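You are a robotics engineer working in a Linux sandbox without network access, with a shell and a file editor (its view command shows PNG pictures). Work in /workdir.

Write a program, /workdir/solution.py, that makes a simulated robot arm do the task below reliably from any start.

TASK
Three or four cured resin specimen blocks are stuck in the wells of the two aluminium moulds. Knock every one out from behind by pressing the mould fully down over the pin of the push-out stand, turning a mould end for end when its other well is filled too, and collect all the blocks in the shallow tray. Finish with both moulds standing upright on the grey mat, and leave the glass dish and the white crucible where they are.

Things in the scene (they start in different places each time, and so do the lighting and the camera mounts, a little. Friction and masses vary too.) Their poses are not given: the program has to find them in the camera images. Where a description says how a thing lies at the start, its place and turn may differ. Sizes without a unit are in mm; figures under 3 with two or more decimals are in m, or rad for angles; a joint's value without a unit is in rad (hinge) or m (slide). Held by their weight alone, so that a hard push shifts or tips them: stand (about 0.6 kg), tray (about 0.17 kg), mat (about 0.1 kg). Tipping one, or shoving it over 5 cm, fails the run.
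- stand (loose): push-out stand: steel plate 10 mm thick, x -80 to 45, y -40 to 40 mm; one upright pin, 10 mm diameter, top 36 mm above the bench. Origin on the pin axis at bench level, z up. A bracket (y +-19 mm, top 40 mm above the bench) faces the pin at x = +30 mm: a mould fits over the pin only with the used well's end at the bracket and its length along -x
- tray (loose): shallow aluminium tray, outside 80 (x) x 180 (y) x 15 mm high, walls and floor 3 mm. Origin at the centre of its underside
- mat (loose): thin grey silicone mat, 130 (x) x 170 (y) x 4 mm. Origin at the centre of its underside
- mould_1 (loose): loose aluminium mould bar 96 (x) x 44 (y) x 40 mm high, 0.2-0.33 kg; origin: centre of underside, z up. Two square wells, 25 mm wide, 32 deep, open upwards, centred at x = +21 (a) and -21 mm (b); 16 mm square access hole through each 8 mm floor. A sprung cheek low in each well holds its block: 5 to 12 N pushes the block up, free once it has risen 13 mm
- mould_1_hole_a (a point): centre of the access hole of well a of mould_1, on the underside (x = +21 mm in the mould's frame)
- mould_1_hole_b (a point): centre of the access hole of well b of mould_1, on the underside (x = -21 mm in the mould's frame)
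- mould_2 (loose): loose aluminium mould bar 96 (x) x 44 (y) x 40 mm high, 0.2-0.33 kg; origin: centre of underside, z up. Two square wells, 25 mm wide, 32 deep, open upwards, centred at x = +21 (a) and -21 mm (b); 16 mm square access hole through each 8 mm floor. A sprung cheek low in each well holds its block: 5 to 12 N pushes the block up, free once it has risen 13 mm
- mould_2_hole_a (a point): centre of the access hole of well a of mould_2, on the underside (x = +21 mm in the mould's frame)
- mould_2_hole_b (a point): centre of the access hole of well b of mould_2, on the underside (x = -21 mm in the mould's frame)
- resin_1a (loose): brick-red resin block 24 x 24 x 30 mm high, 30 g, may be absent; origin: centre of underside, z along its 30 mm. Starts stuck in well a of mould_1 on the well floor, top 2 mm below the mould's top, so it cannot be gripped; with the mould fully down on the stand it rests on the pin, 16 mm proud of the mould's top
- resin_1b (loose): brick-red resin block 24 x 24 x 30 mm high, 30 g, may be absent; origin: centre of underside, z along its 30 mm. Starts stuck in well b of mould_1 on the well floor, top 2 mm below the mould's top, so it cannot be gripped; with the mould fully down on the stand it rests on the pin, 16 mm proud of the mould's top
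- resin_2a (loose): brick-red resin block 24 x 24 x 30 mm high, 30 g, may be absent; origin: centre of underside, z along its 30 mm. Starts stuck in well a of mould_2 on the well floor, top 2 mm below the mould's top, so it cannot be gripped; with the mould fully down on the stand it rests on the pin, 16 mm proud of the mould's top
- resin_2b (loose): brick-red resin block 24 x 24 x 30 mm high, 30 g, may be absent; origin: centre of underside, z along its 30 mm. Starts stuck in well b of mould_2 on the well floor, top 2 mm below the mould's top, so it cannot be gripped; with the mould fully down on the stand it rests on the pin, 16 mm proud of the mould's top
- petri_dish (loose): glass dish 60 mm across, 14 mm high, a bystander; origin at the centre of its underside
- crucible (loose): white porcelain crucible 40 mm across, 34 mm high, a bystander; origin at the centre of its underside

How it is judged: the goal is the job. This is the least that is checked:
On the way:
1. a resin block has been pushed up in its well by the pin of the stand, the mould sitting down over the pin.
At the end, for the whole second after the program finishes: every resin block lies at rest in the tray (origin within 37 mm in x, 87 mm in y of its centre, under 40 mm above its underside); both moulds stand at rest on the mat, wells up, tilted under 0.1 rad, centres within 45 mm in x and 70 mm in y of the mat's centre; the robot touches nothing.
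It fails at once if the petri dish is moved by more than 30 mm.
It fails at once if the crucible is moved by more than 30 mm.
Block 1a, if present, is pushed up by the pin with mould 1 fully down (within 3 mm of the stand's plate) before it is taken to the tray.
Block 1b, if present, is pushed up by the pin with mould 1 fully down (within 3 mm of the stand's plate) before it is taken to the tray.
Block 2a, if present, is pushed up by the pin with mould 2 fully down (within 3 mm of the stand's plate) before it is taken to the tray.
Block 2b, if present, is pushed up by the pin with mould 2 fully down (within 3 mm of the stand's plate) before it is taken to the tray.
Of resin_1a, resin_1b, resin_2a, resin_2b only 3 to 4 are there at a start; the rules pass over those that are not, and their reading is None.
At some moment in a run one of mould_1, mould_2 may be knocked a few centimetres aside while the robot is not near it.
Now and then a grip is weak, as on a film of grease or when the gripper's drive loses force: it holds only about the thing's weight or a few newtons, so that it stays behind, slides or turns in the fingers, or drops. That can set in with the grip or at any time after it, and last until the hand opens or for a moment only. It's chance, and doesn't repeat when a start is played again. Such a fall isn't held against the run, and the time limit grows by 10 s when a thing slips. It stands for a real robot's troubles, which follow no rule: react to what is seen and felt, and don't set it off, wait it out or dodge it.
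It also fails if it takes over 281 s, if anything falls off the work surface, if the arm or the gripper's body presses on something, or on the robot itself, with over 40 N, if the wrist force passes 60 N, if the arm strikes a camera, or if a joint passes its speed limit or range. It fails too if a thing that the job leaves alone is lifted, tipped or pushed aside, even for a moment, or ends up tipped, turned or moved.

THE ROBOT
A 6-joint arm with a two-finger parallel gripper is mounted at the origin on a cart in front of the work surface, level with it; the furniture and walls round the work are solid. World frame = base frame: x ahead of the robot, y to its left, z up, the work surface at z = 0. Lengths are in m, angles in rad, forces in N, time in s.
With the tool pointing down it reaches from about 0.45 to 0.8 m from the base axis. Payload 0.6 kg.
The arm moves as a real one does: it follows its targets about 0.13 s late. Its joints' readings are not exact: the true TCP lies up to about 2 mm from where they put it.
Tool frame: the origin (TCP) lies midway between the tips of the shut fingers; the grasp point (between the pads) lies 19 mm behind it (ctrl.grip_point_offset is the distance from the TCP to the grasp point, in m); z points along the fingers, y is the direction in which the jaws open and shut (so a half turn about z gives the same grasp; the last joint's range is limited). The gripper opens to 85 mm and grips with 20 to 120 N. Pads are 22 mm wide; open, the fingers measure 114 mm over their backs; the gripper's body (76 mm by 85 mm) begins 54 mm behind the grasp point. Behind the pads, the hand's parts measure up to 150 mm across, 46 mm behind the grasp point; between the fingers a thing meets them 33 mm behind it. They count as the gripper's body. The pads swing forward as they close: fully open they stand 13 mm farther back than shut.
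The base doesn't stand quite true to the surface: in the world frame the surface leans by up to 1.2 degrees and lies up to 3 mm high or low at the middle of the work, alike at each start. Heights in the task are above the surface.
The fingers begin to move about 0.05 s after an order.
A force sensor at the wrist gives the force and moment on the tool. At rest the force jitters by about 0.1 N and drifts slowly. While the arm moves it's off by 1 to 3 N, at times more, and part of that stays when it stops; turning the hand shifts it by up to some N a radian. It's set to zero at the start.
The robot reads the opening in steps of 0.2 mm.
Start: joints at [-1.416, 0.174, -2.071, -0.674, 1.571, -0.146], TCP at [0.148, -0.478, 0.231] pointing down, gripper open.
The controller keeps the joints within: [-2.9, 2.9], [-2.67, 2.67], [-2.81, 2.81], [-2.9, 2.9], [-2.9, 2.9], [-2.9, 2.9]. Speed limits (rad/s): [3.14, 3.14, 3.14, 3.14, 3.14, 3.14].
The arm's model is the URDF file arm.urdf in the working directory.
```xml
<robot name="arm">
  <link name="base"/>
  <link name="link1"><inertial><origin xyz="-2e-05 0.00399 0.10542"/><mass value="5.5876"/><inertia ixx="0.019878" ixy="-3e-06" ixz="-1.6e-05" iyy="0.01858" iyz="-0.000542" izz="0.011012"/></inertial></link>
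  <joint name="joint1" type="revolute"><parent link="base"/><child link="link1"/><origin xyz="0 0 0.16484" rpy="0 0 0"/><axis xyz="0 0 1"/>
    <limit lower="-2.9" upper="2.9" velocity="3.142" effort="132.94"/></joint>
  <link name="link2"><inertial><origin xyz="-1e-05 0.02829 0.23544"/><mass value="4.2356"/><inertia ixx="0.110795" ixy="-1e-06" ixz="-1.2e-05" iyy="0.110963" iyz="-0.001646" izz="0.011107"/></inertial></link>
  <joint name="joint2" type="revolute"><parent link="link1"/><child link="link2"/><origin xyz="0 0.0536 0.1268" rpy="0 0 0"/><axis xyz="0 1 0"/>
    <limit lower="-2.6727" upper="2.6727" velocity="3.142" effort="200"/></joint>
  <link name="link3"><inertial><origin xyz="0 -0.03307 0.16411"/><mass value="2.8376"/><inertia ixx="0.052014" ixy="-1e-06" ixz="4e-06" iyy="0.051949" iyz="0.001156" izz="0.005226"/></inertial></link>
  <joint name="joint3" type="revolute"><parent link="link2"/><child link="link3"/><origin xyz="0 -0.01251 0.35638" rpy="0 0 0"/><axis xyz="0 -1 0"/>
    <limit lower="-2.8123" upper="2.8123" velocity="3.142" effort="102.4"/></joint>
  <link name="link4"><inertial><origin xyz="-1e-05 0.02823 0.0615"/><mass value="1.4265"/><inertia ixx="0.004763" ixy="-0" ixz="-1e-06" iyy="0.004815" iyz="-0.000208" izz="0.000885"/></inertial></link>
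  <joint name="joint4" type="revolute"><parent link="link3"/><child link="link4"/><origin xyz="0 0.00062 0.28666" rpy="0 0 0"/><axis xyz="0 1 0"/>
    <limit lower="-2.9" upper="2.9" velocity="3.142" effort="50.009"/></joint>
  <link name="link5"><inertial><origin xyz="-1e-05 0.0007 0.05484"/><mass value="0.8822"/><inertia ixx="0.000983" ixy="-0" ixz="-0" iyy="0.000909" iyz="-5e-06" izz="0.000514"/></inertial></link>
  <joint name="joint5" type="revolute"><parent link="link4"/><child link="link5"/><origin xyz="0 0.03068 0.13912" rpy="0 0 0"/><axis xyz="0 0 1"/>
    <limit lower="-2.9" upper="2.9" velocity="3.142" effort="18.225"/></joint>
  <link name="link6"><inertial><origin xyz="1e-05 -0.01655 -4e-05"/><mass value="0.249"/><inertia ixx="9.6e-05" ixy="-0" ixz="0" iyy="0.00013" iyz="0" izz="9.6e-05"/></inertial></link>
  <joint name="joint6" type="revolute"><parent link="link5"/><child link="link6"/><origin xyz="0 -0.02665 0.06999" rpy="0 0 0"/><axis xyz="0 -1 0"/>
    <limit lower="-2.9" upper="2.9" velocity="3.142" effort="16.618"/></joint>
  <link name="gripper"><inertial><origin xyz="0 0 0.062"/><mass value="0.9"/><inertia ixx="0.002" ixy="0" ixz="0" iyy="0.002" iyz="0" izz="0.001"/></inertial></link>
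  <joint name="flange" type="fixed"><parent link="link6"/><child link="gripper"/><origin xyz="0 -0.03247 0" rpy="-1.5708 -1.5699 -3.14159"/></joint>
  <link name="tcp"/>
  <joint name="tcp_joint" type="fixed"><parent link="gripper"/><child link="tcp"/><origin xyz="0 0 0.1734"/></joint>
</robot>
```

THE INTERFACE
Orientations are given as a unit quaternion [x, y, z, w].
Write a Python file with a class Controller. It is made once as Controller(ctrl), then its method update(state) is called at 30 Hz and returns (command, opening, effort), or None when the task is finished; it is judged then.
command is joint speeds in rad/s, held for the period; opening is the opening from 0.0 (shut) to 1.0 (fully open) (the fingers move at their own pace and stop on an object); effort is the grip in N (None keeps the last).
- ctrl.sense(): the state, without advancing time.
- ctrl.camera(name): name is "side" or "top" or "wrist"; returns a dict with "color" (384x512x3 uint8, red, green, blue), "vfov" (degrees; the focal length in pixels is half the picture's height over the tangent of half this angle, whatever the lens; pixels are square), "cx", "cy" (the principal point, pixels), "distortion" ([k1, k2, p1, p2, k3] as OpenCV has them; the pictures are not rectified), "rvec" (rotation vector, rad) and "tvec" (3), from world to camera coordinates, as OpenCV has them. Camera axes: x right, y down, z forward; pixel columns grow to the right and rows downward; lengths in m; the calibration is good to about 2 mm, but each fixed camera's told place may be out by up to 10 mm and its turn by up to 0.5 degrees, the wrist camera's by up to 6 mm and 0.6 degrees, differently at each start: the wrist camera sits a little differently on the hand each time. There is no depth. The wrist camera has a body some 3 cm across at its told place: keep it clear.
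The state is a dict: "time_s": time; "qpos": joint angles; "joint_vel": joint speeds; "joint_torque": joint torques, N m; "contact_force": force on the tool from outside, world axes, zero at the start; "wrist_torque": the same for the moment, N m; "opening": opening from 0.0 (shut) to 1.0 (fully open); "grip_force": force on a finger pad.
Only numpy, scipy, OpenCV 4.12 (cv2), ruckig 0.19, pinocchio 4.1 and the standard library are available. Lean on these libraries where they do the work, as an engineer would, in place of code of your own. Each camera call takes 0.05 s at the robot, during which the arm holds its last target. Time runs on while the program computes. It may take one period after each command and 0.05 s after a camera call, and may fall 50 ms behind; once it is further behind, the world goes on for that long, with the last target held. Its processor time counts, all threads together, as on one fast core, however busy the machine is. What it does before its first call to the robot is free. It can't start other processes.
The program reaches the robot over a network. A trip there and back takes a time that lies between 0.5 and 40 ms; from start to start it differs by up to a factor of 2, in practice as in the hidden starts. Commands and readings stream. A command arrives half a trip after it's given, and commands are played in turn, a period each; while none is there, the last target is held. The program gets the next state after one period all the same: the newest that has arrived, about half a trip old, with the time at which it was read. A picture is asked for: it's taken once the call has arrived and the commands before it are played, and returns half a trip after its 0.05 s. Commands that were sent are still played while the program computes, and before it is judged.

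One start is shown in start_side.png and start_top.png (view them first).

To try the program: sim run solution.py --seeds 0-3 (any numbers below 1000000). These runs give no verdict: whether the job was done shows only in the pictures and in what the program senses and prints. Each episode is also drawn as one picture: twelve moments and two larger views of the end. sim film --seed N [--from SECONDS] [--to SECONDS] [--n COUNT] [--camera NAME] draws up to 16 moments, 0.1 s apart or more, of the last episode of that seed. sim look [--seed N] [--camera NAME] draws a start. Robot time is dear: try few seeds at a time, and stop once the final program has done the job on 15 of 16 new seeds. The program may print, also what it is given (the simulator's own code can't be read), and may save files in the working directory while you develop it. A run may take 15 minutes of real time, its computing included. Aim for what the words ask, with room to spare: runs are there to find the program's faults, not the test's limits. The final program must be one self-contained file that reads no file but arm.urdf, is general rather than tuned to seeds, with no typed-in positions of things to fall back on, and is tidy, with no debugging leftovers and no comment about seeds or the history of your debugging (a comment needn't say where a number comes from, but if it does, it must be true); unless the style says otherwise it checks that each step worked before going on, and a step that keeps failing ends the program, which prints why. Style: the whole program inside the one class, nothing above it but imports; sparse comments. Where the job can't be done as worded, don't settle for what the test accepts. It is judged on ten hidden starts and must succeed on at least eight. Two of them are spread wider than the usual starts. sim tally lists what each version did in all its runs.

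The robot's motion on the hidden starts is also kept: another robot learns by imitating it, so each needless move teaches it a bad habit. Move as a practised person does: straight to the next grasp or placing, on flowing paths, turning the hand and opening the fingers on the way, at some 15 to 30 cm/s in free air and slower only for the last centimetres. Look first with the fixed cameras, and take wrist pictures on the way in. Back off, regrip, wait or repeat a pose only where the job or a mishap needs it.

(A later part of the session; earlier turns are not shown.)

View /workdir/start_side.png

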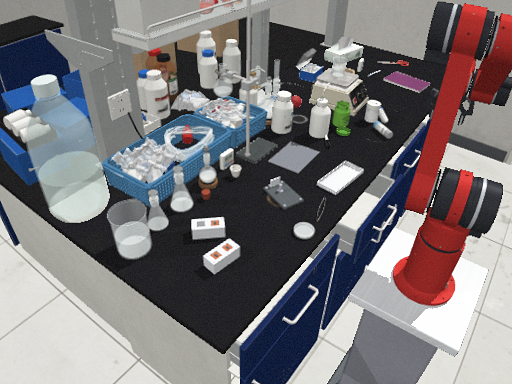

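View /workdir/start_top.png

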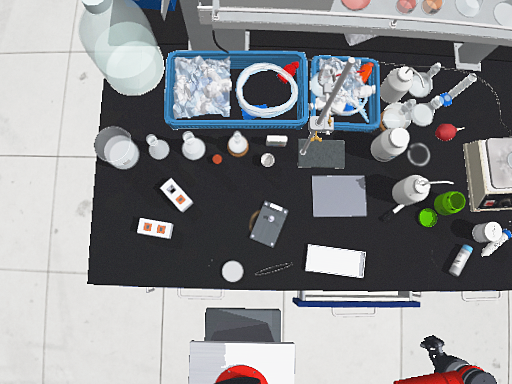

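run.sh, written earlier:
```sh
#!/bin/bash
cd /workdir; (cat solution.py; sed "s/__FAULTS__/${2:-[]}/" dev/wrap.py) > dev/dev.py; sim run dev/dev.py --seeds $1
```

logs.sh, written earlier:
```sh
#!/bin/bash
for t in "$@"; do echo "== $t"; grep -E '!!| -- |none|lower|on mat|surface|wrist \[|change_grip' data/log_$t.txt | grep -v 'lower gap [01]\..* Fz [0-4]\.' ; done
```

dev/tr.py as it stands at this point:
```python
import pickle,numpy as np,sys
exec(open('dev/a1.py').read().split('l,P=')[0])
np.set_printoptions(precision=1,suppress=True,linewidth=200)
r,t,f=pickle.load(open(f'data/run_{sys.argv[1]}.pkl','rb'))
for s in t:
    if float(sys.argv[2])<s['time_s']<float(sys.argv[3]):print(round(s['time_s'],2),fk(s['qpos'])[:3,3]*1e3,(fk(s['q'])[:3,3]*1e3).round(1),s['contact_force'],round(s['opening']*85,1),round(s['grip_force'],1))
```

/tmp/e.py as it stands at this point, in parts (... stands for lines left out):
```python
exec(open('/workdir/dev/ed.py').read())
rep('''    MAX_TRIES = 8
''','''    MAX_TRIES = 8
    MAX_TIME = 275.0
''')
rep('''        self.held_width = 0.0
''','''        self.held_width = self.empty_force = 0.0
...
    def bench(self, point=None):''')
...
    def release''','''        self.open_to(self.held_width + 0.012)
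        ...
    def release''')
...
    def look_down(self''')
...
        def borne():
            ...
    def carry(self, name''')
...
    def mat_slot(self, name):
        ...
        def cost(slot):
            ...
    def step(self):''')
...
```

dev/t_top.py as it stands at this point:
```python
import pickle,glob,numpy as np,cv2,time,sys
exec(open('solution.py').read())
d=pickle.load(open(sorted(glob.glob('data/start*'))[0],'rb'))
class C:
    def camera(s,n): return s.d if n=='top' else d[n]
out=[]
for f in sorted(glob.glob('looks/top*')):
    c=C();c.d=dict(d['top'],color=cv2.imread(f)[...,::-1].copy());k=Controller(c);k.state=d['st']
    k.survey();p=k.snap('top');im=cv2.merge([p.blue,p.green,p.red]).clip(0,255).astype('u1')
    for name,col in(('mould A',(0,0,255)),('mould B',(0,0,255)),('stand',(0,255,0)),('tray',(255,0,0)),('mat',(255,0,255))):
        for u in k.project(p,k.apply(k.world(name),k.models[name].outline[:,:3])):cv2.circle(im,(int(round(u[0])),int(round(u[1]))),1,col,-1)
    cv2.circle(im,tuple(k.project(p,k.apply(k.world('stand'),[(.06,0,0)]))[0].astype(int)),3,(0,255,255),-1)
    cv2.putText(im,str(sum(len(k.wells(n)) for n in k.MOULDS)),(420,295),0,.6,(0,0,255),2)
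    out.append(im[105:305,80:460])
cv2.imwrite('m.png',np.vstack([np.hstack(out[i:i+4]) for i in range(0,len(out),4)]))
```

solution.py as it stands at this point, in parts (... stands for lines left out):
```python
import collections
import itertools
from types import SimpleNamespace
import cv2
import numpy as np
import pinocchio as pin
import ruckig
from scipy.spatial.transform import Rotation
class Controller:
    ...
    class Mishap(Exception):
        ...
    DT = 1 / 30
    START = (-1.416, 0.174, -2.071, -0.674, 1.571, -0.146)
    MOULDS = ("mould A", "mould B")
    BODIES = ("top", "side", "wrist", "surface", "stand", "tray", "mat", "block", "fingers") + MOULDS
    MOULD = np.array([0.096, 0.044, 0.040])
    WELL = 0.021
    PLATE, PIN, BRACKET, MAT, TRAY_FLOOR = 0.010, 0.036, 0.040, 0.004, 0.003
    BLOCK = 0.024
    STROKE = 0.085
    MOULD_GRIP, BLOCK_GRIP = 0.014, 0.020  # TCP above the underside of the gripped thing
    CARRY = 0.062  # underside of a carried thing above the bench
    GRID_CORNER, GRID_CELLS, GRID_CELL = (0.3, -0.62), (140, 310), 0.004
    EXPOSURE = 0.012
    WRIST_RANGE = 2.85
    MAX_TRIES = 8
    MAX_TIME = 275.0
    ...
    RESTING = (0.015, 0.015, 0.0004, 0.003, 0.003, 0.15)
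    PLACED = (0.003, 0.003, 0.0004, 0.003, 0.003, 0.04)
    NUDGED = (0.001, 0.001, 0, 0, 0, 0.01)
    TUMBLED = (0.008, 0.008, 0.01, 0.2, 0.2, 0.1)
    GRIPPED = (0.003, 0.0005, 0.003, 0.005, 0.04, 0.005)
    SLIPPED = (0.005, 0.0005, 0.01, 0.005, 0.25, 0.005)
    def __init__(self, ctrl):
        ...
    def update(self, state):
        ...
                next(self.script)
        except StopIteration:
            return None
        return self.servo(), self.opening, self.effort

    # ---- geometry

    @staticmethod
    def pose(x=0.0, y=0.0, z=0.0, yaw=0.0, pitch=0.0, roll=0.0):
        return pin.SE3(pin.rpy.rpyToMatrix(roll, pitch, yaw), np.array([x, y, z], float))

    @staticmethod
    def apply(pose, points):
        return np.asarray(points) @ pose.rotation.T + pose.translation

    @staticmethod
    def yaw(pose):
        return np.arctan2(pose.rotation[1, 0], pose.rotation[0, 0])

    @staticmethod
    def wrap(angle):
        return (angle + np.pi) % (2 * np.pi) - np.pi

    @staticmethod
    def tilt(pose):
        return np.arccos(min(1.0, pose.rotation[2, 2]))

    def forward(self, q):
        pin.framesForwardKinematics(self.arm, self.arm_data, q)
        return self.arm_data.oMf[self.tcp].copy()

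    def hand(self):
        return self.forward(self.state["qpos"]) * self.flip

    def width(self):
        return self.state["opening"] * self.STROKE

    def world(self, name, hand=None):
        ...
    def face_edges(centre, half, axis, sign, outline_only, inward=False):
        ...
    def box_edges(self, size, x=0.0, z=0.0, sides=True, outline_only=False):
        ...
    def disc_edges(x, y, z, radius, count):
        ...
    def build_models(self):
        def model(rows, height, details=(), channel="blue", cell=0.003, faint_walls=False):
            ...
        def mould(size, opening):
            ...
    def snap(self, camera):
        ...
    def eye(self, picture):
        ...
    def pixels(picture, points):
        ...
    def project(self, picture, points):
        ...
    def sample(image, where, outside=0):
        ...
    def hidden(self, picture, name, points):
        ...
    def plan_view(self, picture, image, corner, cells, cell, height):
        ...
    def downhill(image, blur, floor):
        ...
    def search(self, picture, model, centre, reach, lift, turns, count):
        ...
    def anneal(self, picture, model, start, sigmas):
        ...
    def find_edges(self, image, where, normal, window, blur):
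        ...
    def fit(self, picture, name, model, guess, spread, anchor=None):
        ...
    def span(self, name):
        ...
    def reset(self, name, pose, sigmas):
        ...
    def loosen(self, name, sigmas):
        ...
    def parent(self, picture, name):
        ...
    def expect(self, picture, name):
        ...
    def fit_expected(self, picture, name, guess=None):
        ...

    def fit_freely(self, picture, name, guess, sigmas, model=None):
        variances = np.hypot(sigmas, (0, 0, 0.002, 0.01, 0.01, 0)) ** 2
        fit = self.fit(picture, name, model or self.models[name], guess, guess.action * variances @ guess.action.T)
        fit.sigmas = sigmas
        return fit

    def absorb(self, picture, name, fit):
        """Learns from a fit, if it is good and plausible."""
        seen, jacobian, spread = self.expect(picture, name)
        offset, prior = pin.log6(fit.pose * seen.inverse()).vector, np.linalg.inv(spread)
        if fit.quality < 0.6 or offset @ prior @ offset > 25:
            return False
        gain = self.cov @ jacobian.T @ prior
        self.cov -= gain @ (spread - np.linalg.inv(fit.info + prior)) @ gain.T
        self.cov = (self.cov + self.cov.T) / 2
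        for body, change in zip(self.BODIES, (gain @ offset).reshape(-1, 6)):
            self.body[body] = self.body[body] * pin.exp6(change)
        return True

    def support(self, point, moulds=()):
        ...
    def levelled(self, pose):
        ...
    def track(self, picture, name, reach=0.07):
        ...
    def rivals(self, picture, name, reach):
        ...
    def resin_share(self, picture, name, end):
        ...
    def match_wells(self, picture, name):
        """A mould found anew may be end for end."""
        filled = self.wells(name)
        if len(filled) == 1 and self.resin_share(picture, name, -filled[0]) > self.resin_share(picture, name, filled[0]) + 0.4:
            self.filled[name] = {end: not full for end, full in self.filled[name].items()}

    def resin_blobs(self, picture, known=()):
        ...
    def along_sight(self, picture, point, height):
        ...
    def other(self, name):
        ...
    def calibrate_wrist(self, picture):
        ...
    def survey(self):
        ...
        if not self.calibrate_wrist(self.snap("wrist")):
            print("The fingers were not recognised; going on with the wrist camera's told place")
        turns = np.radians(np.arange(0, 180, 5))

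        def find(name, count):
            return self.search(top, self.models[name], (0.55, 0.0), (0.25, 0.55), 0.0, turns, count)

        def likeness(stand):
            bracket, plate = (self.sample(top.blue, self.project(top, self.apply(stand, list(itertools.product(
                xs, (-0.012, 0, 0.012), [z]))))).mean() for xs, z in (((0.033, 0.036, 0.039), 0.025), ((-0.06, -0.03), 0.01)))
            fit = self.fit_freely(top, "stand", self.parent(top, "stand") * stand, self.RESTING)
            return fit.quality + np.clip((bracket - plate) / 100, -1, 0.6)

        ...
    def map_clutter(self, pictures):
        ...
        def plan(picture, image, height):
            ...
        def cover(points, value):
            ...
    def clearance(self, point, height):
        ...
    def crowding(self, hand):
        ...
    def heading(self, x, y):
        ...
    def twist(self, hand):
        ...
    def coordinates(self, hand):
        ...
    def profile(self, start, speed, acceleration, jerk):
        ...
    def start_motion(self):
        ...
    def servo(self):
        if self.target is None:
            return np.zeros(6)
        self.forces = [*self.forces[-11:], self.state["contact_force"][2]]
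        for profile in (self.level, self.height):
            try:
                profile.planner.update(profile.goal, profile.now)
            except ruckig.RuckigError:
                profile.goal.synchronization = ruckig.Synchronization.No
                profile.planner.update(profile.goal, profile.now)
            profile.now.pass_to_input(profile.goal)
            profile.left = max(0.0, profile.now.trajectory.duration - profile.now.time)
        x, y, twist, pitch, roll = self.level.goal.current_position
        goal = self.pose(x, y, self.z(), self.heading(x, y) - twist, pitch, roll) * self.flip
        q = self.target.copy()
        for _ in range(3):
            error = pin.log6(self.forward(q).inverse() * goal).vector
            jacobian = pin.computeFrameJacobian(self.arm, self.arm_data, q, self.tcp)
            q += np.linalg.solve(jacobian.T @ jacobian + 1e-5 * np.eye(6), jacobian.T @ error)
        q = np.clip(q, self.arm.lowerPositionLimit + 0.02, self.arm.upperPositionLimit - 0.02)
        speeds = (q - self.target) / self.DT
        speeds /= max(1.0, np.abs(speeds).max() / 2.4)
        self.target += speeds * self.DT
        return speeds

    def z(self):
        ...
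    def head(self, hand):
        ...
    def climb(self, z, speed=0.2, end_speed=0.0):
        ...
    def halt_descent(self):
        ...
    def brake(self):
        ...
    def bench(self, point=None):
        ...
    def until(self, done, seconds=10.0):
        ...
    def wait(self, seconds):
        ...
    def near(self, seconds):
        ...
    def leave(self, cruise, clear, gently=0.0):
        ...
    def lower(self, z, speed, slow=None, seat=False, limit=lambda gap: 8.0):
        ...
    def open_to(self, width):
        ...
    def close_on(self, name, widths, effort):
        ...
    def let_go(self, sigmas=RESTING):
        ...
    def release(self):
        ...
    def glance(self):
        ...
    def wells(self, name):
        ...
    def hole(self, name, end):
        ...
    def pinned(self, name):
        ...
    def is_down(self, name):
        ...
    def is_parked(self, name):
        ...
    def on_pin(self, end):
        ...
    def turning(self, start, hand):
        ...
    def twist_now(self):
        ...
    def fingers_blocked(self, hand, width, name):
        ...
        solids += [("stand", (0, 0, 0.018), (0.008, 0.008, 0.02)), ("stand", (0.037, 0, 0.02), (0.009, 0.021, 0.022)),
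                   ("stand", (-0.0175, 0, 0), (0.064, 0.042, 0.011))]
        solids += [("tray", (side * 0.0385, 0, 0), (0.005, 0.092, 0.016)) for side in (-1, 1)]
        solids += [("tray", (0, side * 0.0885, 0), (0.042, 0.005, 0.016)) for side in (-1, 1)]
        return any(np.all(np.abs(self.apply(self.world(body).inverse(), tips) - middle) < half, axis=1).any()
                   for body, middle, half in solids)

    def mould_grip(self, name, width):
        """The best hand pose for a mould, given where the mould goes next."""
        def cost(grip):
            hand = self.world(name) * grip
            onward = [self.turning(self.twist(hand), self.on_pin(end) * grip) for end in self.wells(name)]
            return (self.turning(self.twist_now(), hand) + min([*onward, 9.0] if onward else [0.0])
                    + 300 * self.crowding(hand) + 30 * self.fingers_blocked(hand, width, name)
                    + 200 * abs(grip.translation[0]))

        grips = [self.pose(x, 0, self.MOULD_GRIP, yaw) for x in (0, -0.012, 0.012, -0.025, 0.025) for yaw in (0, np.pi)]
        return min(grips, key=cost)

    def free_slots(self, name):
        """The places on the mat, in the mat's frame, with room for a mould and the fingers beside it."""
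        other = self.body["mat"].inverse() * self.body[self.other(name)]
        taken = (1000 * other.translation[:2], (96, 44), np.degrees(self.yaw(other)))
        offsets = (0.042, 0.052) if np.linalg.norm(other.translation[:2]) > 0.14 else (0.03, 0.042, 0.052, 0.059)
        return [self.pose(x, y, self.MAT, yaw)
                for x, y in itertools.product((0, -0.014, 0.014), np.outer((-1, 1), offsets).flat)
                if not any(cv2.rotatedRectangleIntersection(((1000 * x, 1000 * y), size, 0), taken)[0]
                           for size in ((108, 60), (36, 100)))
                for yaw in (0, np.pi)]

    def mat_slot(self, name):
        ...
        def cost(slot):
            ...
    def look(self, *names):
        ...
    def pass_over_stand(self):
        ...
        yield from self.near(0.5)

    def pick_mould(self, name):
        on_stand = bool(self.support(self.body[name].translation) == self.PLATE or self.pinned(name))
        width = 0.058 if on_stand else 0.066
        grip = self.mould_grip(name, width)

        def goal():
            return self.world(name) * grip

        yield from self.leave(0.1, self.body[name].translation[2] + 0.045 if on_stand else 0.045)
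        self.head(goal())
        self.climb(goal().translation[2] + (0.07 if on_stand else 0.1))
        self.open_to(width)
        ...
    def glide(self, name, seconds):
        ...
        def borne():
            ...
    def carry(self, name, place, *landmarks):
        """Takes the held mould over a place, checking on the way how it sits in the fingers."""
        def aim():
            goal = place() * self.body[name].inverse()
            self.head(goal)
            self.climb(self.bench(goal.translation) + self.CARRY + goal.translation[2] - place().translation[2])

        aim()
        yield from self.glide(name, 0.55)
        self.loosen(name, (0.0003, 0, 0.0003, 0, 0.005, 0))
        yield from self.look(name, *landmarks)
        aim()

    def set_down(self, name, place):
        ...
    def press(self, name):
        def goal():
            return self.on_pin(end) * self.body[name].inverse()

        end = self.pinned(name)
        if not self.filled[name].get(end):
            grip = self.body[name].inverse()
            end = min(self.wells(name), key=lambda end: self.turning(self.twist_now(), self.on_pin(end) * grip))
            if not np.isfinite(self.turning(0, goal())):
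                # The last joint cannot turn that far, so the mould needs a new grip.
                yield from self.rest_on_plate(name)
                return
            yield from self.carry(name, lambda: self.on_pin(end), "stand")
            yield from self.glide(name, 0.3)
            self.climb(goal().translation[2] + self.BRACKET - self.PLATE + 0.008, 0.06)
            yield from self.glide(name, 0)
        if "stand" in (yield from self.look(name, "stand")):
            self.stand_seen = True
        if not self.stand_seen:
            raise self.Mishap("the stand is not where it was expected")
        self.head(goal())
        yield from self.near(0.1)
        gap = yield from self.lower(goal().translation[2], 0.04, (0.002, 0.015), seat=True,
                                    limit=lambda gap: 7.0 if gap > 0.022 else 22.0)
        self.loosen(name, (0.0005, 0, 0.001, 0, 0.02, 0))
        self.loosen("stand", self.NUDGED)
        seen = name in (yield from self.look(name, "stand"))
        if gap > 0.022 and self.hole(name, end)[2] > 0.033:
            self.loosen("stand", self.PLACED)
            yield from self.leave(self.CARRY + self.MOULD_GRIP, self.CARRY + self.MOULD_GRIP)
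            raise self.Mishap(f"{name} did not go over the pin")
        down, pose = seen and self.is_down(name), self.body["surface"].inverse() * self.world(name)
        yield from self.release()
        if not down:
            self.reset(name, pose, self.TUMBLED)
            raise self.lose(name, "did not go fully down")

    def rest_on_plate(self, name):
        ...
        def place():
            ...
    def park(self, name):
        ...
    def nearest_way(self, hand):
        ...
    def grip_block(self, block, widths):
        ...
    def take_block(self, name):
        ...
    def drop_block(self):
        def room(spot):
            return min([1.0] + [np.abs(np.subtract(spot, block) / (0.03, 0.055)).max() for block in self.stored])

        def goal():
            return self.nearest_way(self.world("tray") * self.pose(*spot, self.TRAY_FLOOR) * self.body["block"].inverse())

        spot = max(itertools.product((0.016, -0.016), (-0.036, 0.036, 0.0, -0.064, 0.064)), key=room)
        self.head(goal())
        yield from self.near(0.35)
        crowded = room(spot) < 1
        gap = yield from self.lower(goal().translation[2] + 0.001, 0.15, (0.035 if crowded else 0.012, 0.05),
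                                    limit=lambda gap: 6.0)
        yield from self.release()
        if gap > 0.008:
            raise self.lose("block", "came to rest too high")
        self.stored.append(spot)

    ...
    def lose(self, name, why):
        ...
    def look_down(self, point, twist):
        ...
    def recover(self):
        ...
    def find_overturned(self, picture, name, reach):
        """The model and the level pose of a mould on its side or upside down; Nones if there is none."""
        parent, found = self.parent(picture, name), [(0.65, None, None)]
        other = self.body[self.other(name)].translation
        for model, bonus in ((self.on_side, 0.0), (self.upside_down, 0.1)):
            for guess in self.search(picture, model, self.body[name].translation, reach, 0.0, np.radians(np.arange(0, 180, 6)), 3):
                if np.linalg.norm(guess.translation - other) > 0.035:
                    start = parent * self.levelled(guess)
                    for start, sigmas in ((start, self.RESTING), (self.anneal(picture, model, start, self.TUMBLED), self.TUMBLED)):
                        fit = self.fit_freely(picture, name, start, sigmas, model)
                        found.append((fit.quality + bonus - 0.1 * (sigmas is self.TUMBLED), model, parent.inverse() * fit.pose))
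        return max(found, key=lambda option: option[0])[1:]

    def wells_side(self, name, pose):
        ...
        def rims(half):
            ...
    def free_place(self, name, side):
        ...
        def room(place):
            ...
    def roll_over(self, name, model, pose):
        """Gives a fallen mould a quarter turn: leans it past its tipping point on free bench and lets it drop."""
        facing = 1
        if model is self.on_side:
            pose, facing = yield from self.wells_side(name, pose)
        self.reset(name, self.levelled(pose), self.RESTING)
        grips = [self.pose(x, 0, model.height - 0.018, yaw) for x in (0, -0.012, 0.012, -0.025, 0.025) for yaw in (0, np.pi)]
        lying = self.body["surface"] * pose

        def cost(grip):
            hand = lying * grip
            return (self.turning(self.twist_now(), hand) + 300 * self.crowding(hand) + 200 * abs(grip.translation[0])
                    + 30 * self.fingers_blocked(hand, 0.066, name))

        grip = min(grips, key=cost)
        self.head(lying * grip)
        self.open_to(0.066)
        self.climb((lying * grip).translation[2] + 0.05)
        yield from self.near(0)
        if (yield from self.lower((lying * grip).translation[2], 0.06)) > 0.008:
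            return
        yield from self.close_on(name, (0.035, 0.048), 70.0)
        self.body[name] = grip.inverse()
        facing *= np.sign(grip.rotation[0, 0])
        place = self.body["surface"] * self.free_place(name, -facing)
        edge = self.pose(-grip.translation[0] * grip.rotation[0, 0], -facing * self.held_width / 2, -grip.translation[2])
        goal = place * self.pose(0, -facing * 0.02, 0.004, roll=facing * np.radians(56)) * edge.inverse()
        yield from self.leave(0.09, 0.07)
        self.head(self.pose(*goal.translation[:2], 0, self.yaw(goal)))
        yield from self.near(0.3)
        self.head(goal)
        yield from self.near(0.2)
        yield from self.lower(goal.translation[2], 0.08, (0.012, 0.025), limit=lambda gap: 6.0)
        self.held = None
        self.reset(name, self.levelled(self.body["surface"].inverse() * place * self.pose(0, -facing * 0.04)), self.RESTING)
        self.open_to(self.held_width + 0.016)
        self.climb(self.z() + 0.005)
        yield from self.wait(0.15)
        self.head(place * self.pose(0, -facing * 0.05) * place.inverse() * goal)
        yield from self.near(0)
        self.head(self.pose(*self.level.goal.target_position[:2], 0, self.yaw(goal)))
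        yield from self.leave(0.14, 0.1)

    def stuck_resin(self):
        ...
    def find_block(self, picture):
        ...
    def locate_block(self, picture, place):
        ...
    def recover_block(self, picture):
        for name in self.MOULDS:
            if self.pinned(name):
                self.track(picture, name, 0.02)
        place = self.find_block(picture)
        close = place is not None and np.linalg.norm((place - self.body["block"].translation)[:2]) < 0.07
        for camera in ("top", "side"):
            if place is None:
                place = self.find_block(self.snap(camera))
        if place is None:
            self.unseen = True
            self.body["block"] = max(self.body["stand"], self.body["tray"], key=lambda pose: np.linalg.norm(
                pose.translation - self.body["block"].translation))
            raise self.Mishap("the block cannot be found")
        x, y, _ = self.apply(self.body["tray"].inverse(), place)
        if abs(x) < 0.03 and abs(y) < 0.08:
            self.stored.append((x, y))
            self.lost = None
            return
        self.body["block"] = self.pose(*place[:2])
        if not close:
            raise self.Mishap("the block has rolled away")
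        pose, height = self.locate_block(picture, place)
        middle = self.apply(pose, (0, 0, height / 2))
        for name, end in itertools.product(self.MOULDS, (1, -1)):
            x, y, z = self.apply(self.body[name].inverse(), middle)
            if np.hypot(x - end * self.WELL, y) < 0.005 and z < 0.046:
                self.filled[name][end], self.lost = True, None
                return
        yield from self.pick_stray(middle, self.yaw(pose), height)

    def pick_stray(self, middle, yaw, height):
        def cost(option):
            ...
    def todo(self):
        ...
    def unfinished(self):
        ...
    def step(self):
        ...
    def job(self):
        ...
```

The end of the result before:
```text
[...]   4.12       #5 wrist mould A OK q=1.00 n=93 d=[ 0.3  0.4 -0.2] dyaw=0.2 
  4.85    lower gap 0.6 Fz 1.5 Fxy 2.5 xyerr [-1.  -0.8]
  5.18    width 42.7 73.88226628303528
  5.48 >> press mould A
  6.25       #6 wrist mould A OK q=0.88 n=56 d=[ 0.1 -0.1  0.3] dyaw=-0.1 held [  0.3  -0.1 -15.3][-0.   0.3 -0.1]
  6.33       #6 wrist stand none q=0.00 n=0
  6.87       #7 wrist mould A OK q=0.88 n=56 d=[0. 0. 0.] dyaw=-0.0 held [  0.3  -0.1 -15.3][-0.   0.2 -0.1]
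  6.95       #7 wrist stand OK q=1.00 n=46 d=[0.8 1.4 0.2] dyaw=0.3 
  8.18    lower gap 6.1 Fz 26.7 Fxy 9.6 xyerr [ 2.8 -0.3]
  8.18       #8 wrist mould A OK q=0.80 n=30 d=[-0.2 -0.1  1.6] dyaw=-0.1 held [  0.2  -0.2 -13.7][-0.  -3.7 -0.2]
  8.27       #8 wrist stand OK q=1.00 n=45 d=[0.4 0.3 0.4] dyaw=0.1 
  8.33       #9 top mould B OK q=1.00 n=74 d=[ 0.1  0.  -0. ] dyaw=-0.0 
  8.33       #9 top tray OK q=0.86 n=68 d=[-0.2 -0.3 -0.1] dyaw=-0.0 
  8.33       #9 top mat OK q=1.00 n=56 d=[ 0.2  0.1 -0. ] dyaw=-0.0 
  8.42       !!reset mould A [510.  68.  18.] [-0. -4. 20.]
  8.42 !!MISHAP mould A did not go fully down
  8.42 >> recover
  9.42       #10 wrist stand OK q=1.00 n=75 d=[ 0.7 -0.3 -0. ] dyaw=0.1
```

```bash
cd /workdir && cat > dev/sp.py <<'E'
import pickle,numpy as np,sys,cv2
exec(open('dev/a1.py').read().split('l,P=')[0])
r,t,f=pickle.load(open(f'data/run_{sys.argv[1]}.pkl','rb'))
T=np.array([s['time_s'] for s in t]);P=np.array([fk(s['qpos'])[:3,3] for s in t]);V=np.linalg.norm(np.gradient(P,T,axis=0),axis=1)
rows=[]
for t0 in np.arange(float(sys.argv[2]),float(sys.argv[3]),14):
    im=np.full((260,1700,3),255,'u1');X=(T-t0)*120
    for v in (0,.1,.2,.3): cv2.line(im,(0,int(240-v*600)),(1700,int(240-v*600)),(215,215,215))
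    for k in range(14): cv2.putText(im,str(int(t0+k)),(k*120,256),0,.4,(0,0,0))
    for n,_,s in r: x=int((s['time_s']-t0)*120);cv2.line(im,(x,0),(x,240),(0,200,255) if n=='wrist' else (255,200,0))
    for v,c in ((V,(0,0,255)),(P[:,2]*2,(0,0,0)),(np.array([s['opening'] for s in t])*.3,(0,160,0)),(np.abs([s['joint_vel'][5] for s in t])/10,(255,0,0))):
        cv2.polylines(im,[np.int32(np.c_[X,240-v*600])],False,c,1,cv2.LINE_AA)
    rows.append(im)
cv2.imwrite('m.png',np.vstack(rows))
E
python dev/sp.py 2367 0 56
```

View /workdir/m.png

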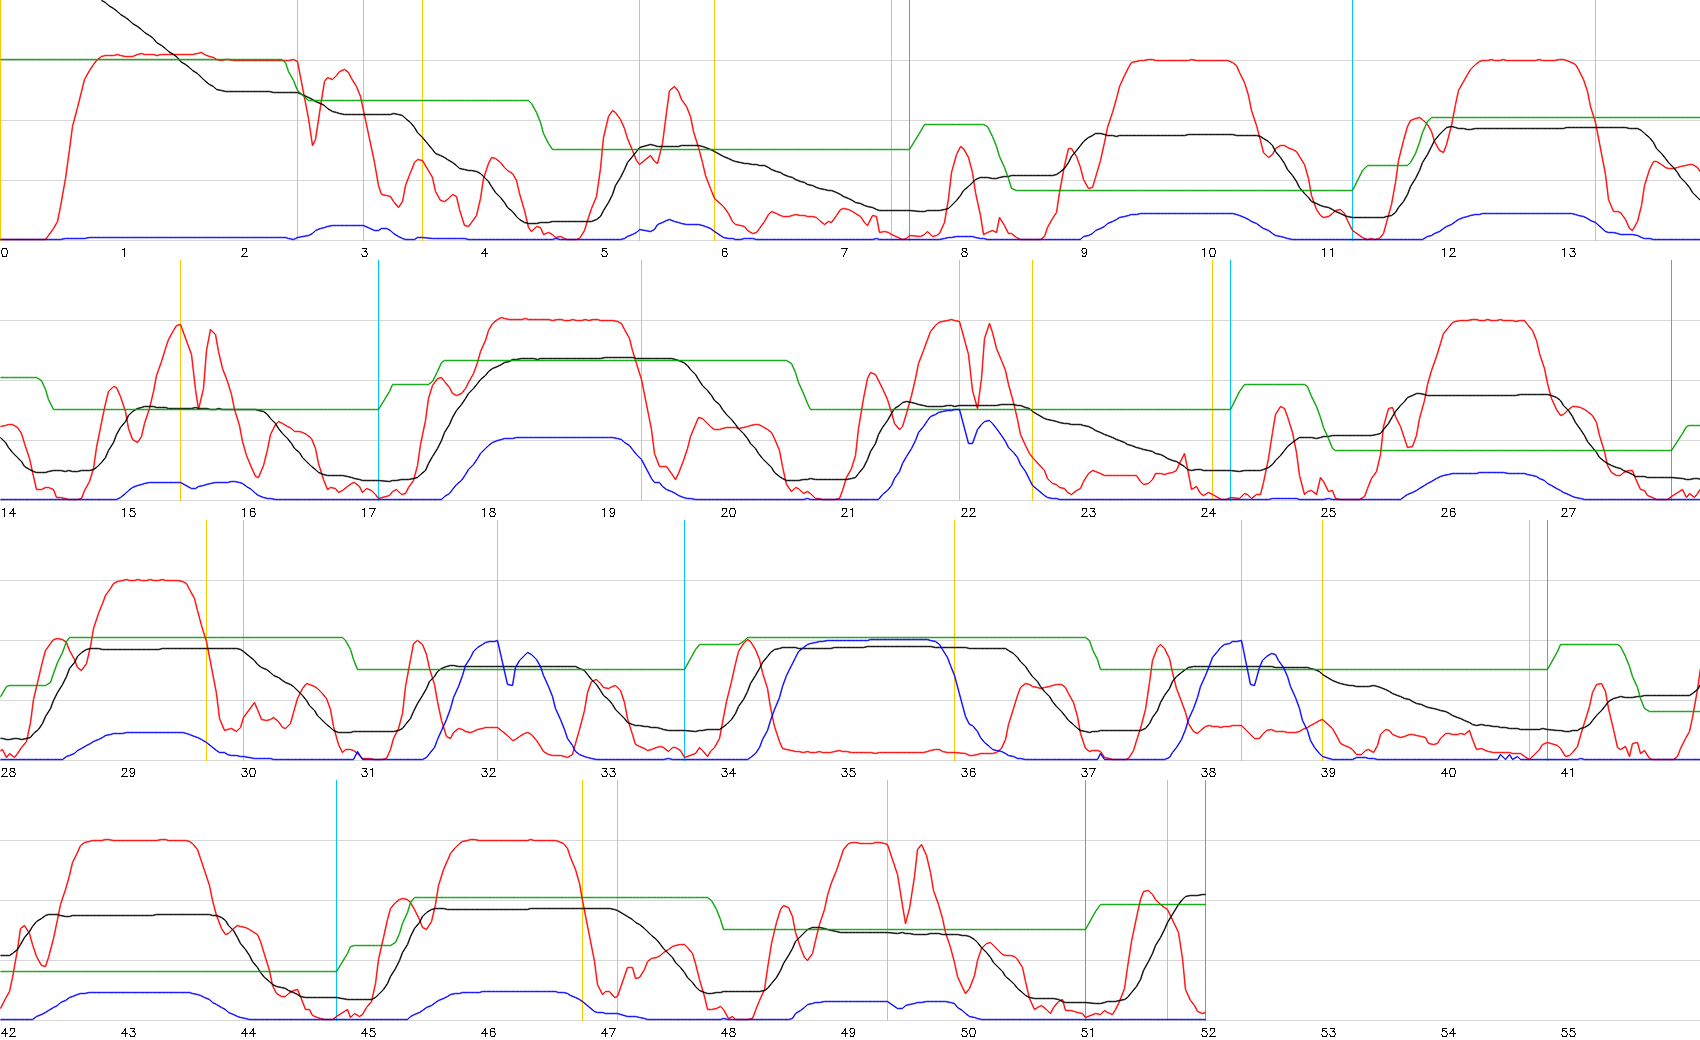

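```bash
cd /workdir && sed -i 's/yield from self.glide(name, 0.55)/yield from self.glide(name, 0.35)/' solution.py && awk 'length>120{print FILENAME":"NR": "length": "$0}' solution.py; python - <<'E'
import re
s=open('/workdir/solution.py').read()
for n in set(re.findall(r'def (\w+)',s))|set(re.findall(r'\b[A-Z_]{3,}\b',s))|set(re.findall(r'self\.(\w+)',s)):
    if len(re.findall(r'\b'+n+r'\b',s))<2: print('once:',n)
E
grep -n '#' solution.py
```

```text
solution.py:162: 122:                 top += self.face_edges(np.array([x, 0, size[2]]), (opening / 2, opening / 2, 0), 2, 1, False, inward=True)
solution.py:201: 121:         speed = pin.computeFrameJacobian(self.arm, self.arm_data, self.state["qpos"], self.tcp) @ self.state["joint_vel"]
solution.py:296: 125:             moves = np.r_[moves, np.repeat(moves, 600 // len(moves), 0) + self.random.normal(size=(600, 6)) * sigmas * scale]
solution.py:458: 122:                 pose = self.levelled(pose) if name in self.MOULDS else self.pose(*pose.translation[:2], 0, self.yaw(pose))
solution.py:469: 123:             return [self.fit_freely(picture, name, self.anneal(picture, model, parent * last, self.SLIPPED), self.SLIPPED)]
solution.py:482: 124:             fits += [self.fit_freely(picture, name, self.anneal(picture, model, parent * guess, self.TUMBLED), self.TUMBLED)
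solution.py:494: 127:         if len(filled) == 1 and self.resin_share(picture, name, -filled[0]) > self.resin_share(picture, name, filled[0]) + 0.4:
solution.py:543: 126:                 xs, (-0.012, 0, 0.012), [z]))))).mean() for xs, z in (((0.033, 0.036, 0.039), 0.025), ((-0.06, -0.03), 0.01)))
solution.py:550: 121:         self.reset("stand", max((way for pose in find("stand", 10) for way in (pose, pose * about_plate)), key=likeness),
solution.py:565: 132:             guess = self.search(side, self.models[name], self.body[name].translation, 0.035, 0.0, [self.yaw(self.body[name])], 1)[0]
solution.py:600: 125:         i, j = np.clip((point[:2] - self.GRID_CORNER) / self.GRID_CELL + 0.5, 0, np.subtract(self.GRID_CELLS, 1)).astype(int)
solution.py:606: 124:         return sum(max(0.0, margin - self.clearance(self.apply(hand, (x, y, 0)), height)) for x, y, height, margin in parts)
solution.py:772: 124:         away = [name for name in (*self.MOULDS, "tray", "mat") if np.linalg.norm(self.world(name).translation - hand) > 0.15
solution.py:1049: 122:             return self.nearest_way(self.world("tray") * self.pose(*spot, self.TRAY_FLOOR) * self.body["block"].inverse())
solution.py:1111: 131:             for guess in self.search(picture, model, self.body[name].translation, reach, 0.0, np.radians(np.arange(0, 180, 6)), 3):
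solution.py:1114: 131:                     for start, sigmas in ((start, self.RESTING), (self.anneal(picture, model, start, self.TUMBLED), self.TUMBLED)):
solution.py:1116: 128:                         found.append((fit.quality + bonus - 0.1 * (sigmas is self.TUMBLED), model, parent.inverse() * fit.pose))
solution.py:1129: 124:             points = [(well + edge + step, side * 0.02, z) for step in (-0.0015, 0.0015) for well in (-self.WELL, self.WELL)
solution.py:1148: 124:         spots = [(r * np.cos(a), r * np.sin(a)) for r in (0.46, 0.5, 0.54, 0.58) for a in np.radians(np.arange(-60, 61, 3))]
solution.py:1157: 125:         grips = [self.pose(x, 0, model.height - 0.018, yaw) for x in (0, -0.012, 0.012, -0.025, 0.025) for yaw in (0, np.pi)]
solution.py:1176: 121:         edge = self.pose(-grip.translation[0] * grip.rotation[0, 0], -facing * self.held_width / 2, -grip.translation[2])
solution.py:1185: 124:         self.reset(name, self.levelled(self.body["surface"].inverse() * place * self.pose(0, -facing * 0.04)), self.RESTING)
solution.py:1217: 122:                 guess = parent * self.search(picture, model, centre, 0.012, lift, np.radians(np.arange(0, 180, 10)), 1)[0]
once: WARP_INVERSE_MAP
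once: __init__
once: MORPH_OPEN
once: INTER_CUBIC
once: MORPH_CLOSE
32:    MOULD_GRIP, BLOCK_GRIP = 0.014, 0.020  # TCP above the underside of the gripped thing
33:    CARRY = 0.062  # underside of a carried thing above the bench
40:    # Standard deviations of a pose (x, y, z, roll, pitch, yaw) before it is seen again.
86:    # ---- geometry
123:    # ---- edge models: rows of point, face normal, direction to the darker side, outline-only flag
168:        # The plate's edges are rounded, so it looks a little smaller than it is; the bracket's foot masks its front.
185:    # ---- pictures
316:        # Blur mixes light, not grey levels, so the edge's middle is found in linear light.
366:    # ---- the filter
608:    # ---- motion: the height and the rest (x, y, wrist twist, pitch, roll) follow separate Ruckig profiles
629:        # The arm's own target begins at the start joints; the first readings sag away from them.
738:    # ---- the fingers
779:    # ---- where things are and where they go
857:    # ---- steps of the job
969:                # The last joint cannot turn that far, so the mould needs a new grip.
1062:    # ---- after a mishap
1276:    # ---- the job
```

```bash
cd /workdir && cat > /tmp/e.py <<'E'
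exec(open('/workdir/dev/ed.py').read())
rep('''                top += self.face_edges(np.array([x, 0, size[2]]), (opening / 2, opening / 2, 0), 2, 1, False, inward=True)
''','''                half = (opening / 2, opening / 2, 0)
                top += self.face_edges(np.array([x, 0, size[2]]), half, 2, 1, False, inward=True)
''')
rep('''        speed = pin.computeFrameJacobian(self.arm, self.arm_data, self.state["qpos"], self.tcp) @ self.state["joint_vel"]
''','''        speed = self.jacobian(self.state["qpos"]) @ self.state["joint_vel"]
''')
rep('''            jacobian = pin.computeFrameJacobian(self.arm, self.arm_data, q, self.tcp)
''','''            jacobian = self.jacobian(q)
''')
rep('''    def hand(self):''','''    def jacobian(self, q):
        return pin.computeFrameJacobian(self.arm, self.arm_data, q, self.tcp)

    def hand(self):''')
rep('''    def forward(self, q):''','''    @staticmethod
    def fan(first, last, step):
        return np.radians(np.arange(first, last, step))

    def forward(self, q):''')
import re
s=re.sub(r'np\.radians\(np\.arange\((-?\d+, \d+, \d+)\)\)',r'self.fan(\1)',s)
rep('''            moves = np.r_[moves, np.repeat(moves, 600 // len(moves), 0) + self.random.normal(size=(600, 6)) * sigmas * scale]
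''','''            scatter = self.random.normal(size=(600, 6)) * sigmas * scale
            moves = np.r_[moves, np.repeat(moves, 600 // len(moves), 0) + scatter]
''')
rep('''                pose = self.levelled(pose) if name in self.MOULDS else self.pose(*pose.translation[:2], 0, self.yaw(pose))
''','''                height = self.support(pose.translation) if name in self.MOULDS else 0.0
                pose = self.pose(*pose.translation[:2], height, self.yaw(pose))
''')
rep('''    def absorb(self''','''    def fit_askew(self, picture, name, guess, sigmas, model=None):
        model = model or self.models[name]
        return self.fit_freely(picture, name, self.anneal(picture, model, guess, sigmas), sigmas, model)

    def absorb(self''')
rep('''            return [self.fit_freely(picture, name, self.anneal(picture, model, parent * last, self.SLIPPED), self.SLIPPED)]
''','''            return [self.fit_askew(picture, name, parent * last, self.SLIPPED)]
''')
rep('''            fits += [self.fit_freely(picture, name, self.anneal(picture, model, parent * guess, self.TUMBLED), self.TUMBLED)
                     for guess in (last, *guesses)]
''','''            fits += [self.fit_askew(picture, name, parent * guess, self.TUMBLED) for guess in (last, *guesses)]
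''')
rep('''        filled = self.wells(name)
        if len(filled) == 1 and self.resin_share(picture, name, -filled[0]) > self.resin_share(picture, name, filled[0]) + 0.4:
''','''        filled = self.wells(name)
        shares = {end: self.resin_share(picture, name, end) for end in (1, -1)}
        if len(filled) == 1 and shares[-filled[0]] > shares[filled[0]] + 0.4:
''')
between('''        def likeness(stand):''','''            fit = self.fit_freely(top, "stand"''','''        def brightness(stand, xs, z):
            points = self.apply(stand, list(itertools.product(xs, (-0.012, 0, 0.012), [z])))
            return self.sample(top.blue, self.project(top, points)).mean()

        def likeness(stand):
            bracket, plate = brightness(stand, (0.033, 0.036, 0.039), 0.025), brightness(stand, (-0.06, -0.03), 0.01)
''')
rep('''        self.reset("stand", max((way for pose in find("stand", 10) for way in (pose, pose * about_plate)), key=likeness),
                   self.RESTING)
''','''        stands = [way for pose in find("stand", 10) for way in (pose, pose * about_plate)]
        self.reset("stand", max(stands, key=likeness), self.RESTING)
''')
rep('''            guess = self.search(side, self.models[name], self.body[name].translation, 0.035, 0.0, [self.yaw(self.body[name])], 1)[0]
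''','''            pose = self.body[name]
            guess, = self.search(side, self.models[name], pose.translation, 0.035, 0.0, [self.yaw(pose)], 1)
''')
rep('''        i, j = np.clip((point[:2] - self.GRID_CORNER) / self.GRID_CELL + 0.5, 0, np.subtract(self.GRID_CELLS, 1)).astype(int)
''','''        cell = (point[:2] - self.GRID_CORNER) / self.GRID_CELL + 0.5
        i, j = np.clip(cell, 0, np.subtract(self.GRID_CELLS, 1)).astype(int)
''')
rep('''        return sum(max(0.0, margin - self.clearance(self.apply(hand, (x, y, 0)), height)) for x, y, height, margin in parts)
''','''        return sum(max(0.0, margin - self.clearance(self.apply(hand, (x, y, 0)), height))
                   for x, y, height, margin in parts)
''')
rep('''        away = [name for name in (*self.MOULDS, "tray", "mat") if np.linalg.norm(self.world(name).translation - hand) > 0.15
                and not (name in self.MOULDS and self.pinned(name))]
''','''        names = [*(name for name in self.MOULDS if not self.pinned(name)), "tray", "mat"]
        away = [name for name in names if np.linalg.norm(self.world(name).translation - hand) > 0.15]
''')
between('''        def goal():
            return self.nearest_way(self.world("tray")''','''        yield from self.near(0.35)''','''        spot = max(itertools.product((0.016, -0.016), (-0.036, 0.036, 0.0, -0.064, 0.064)), key=room)
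        goal = self.nearest_way(self.world("tray") * self.pose(*spot, self.TRAY_FLOOR) * self.body["block"].inverse())
        self.head(goal)
''')
rep('goal().translation[2] + 0.001, 0.15','goal.translation[2] + 0.001, 0.15')
between('''            for guess in self.search(picture, model, self.body[name].translation, reach, 0.0''','''        return max(found''','''            for guess in self.search(picture, model, self.body[name].translation, reach, 0.0, self.fan(0, 180, 6), 3):
                if np.linalg.norm(guess.translation - other) > 0.035:
                    start = parent * self.levelled(guess)
                    flat = self.fit_freely(picture, name, start, self.RESTING, model)
                    askew = self.fit_askew(picture, name, start, self.TUMBLED, model)
                    found += [(flat.quality + bonus, model, parent.inverse() * flat.pose),
                              (askew.quality + bonus - 0.1, model, parent.inverse() * askew.pose)]
''')
rep('''            points = [(well + edge + step, side * 0.02, z) for step in (-0.0015, 0.0015) for well in (-self.WELL, self.WELL)
                      for edge in (-half, half) for z in (0.018, 0.022, 0.026)]
''','''            points = [(well + edge + step, side * 0.02, z) for step, well, edge, z in itertools.product(
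                (-0.0015, 0.0015), (-self.WELL, self.WELL), (-half, half), (0.018, 0.022, 0.026))]
''')
rep('''        grips = [self.pose(x, 0, model.height - 0.018, yaw) for x in (0, -0.012, 0.012, -0.025, 0.025) for yaw in (0, np.pi)]
        lying = self.body["surface"] * pose

        def cost(grip):
            hand = lying * grip
            return (self.turning(self.twist_now(), hand) + 300 * self.crowding(hand) + 200 * abs(grip.translation[0])
                    + 30 * self.fingers_blocked(hand, 0.066, name))

        grip = min(grips, key=cost)
''','''        lying = self.body["surface"] * pose
        grip = self.mould_grip(name, 0.066, lying, model.height - 0.018)
''')
between('''    def mould_grip(self''','''    def free_slots''','''    def mould_grip(self, name, width, pose=None, height=MOULD_GRIP):
        """The best hand pose in a mould's frame, given where the mould goes next."""
        def cost(grip):
            hand = (self.world(name) if pose is None else pose) * grip
            onward = [self.turning(self.twist(hand), self.on_pin(end) * grip) for end in ends]
            return (self.turning(self.twist_now(), hand) + min(9.0, min(onward, default=0.0))
                    + 300 * self.crowding(hand) + 30 * self.fingers_blocked(hand, width, name)
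                    + 200 * abs(grip.translation[0]))

        ends = self.wells(name) if pose is None else []
        grips = [self.pose(x, 0, height, yaw) for x in (0, -0.012, 0.012, -0.025, 0.025) for yaw in (0, np.pi)]
        return min(grips, key=cost)

''')
rep('''        edge = self.pose(-grip.translation[0] * grip.rotation[0, 0], -facing * self.held_width / 2, -grip.translation[2])
''','''        x, _, z = grip.inverse().translation
        edge = self.pose(x, -facing * self.held_width / 2, z)
''')
rep('''        self.reset(name, self.levelled(self.body["surface"].inverse() * place * self.pose(0, -facing * 0.04)), self.RESTING)
''','''        landing = self.body["surface"].inverse() * place * self.pose(0, -facing * 0.04)
        self.reset(name, self.levelled(landing), self.RESTING)
''')
rep('''        # The arm's own target begins at the start joints; the first readings sag away from them.
        self.target = np.array(self.START)
''','''        # The arm's own target begins at the start joints; the first readings sag away from them.
        joints = self.state["qpos"]
        self.target = np.array(self.START if np.allclose(joints, self.START, atol=0.02) else joints)
''')
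rep('''        # The plate's edges are rounded, so it looks a little smaller than it is; the bracket's foot masks its front.
''','''        # In pictures the plate's outline lies a little inside its given size, and the bracket masks its front.
''')
rep('''        if place is None:
            self.unseen = True
''','''        if place is None:
            # The next look is from over the stand or the tray, whichever is farther, to uncover the view.
            self.unseen = True
''')
save()
E
python /tmp/e.py && awk 'length>120{print NR": "$0}' solution.py; python -c "exec(open('solution.py').read())"; python dev/t_top.py 2>&1 | tail -5
python - <<'E'
s=open('/workdir/dev/wrap.py').read()
s=s.replace("    def say(s","""    def free_slots(s,name):
        if os.path.exists('/workdir/dev/CENTRE') and s.held and not getattr(s,'centred',False) and not s.is_parked(s.other(name)):
            return [s.pose(0,0.002,s.MAT,y) for y in (0.2,0.2+np.pi)]
        if s.is_parked(s.other(name)): s.centred=True
        return super().free_slots(name)
    def say(s""")
open('/workdir/dev/wrap.py','w').write(s)
E
touch dev/CENTRE; dev/run.sh 17 "[('drop_block','left<0.8 and t>0.2',0.3),('drop_block','t>0.05',0.3),('drop_block','left<0.3 and t>0.2',0.3)]" | tee out.txt; rm dev/CENTRE;  dev/logs.sh $(grep -o 'tag [0-9]*' out.txt | cut -c5-)
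```

```text
seed 17: ran (71.98 s, 0.17 s of it while the program computed)
  peaks (forces smoothed over 0.04 s; joint_speed as a share of its limit): {'wrist_N': 8.82, 'joint_speed': 0.64}
  printed:
    11.5 s: block slipped out of the fingers
    12.2 s: the block has rolled away
    16.5 s: block slipped out of the fingers
    17.2 s: the block has rolled away
    22.0 s: block slipped out of the fingers
    Done after 70.6 s: 3 blocks in the tray, both moulds on the mat
    tag 3169 collected 3 slow [(0.0, 196), (13.3, 69), (18.2, 62)]
     11.03 !!INJECT drop_block left<0.8 and t>0.2
     11.53 !!MISHAP block slipped out of the fingers
     12.23 !!MISHAP the block has rolled away
     16.00 !!INJECT drop_block t>0.05
     16.47 !!MISHAP block slipped out of the fingers
     17.23 !!MISHAP the block has rolled away
     21.57 !!INJECT drop_block left<0.3 and t>0.2
     22.04 !!MISHAP block slipped out of the fingers
seed 17 drawn, picture: /workdir/pics/film_21_17.png
1 run
== 3169
  0.00       #0 top tray -- q=0.43 n=68  
 11.03 !!INJECT drop_block left<0.8 and t>0.2
 11.53 !!MISHAP block slipped out of the fingers
 12.23       #9 wrist mould A none q=0.00 n=0
 12.23 !!MISHAP the block has rolled away
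 13.28       #10 wrist mould A none q=0.00 n=0
 16.00 !!INJECT drop_block t>0.05
 16.47 !!MISHAP block slipped out of the fingers
 17.23       #11 wrist mould A none q=0.00 n=0
 17.23 !!MISHAP the block has rolled away
 18.16       #12 wrist mould A none q=0.00 n=0
 21.57 !!INJECT drop_block left<0.3 and t>0.2
 22.04 !!MISHAP block slipped out of the fingers
 22.98       #13 wrist mould A none q=0.00 n=0
 26.48 >> rest_on_plate mould A
 28.79    lower gap 0.5 Fz 9.0 Fxy 2.7 xyerr [ 2.6 -0.4]
 36.17    lower gap 0.6 Fz 6.0 Fxy 2.0 xyerr [ 1.1 -0.2]
 46.37    lower gap 1.0 Fz 6.9 Fxy 3.2 xyerr [ 0.9 -0.8]
 46.40       #26 top tray -- q=0.39 n=68  
 63.23    lower gap 1.0 Fz 6.6 Fxy 2.7 xyerr [ 1.9 -1.5]
 63.27       #35 top tray -- q=0.48 n=68  
 68.25       #37 wrist mould A -- q=0.38 n=40  
 69.55    lower gap 0.8 Fz 6.7 Fxy 3.2 xyerr [ 1.6 -1.1]
 69.58       #38 top tray -- q=0.54 n=68  
 70.58 wrist [0.8 1.5 8.5] [ 0.13 -0.36  0.56]
 70.58 surface [ 0.  -0.   3.8] [0.56 0.36 0.  ]
 70.58 mould A on mat [  2. -44.   4.]
 70.58 mould B on mat [ 2. 29.  4.]
```

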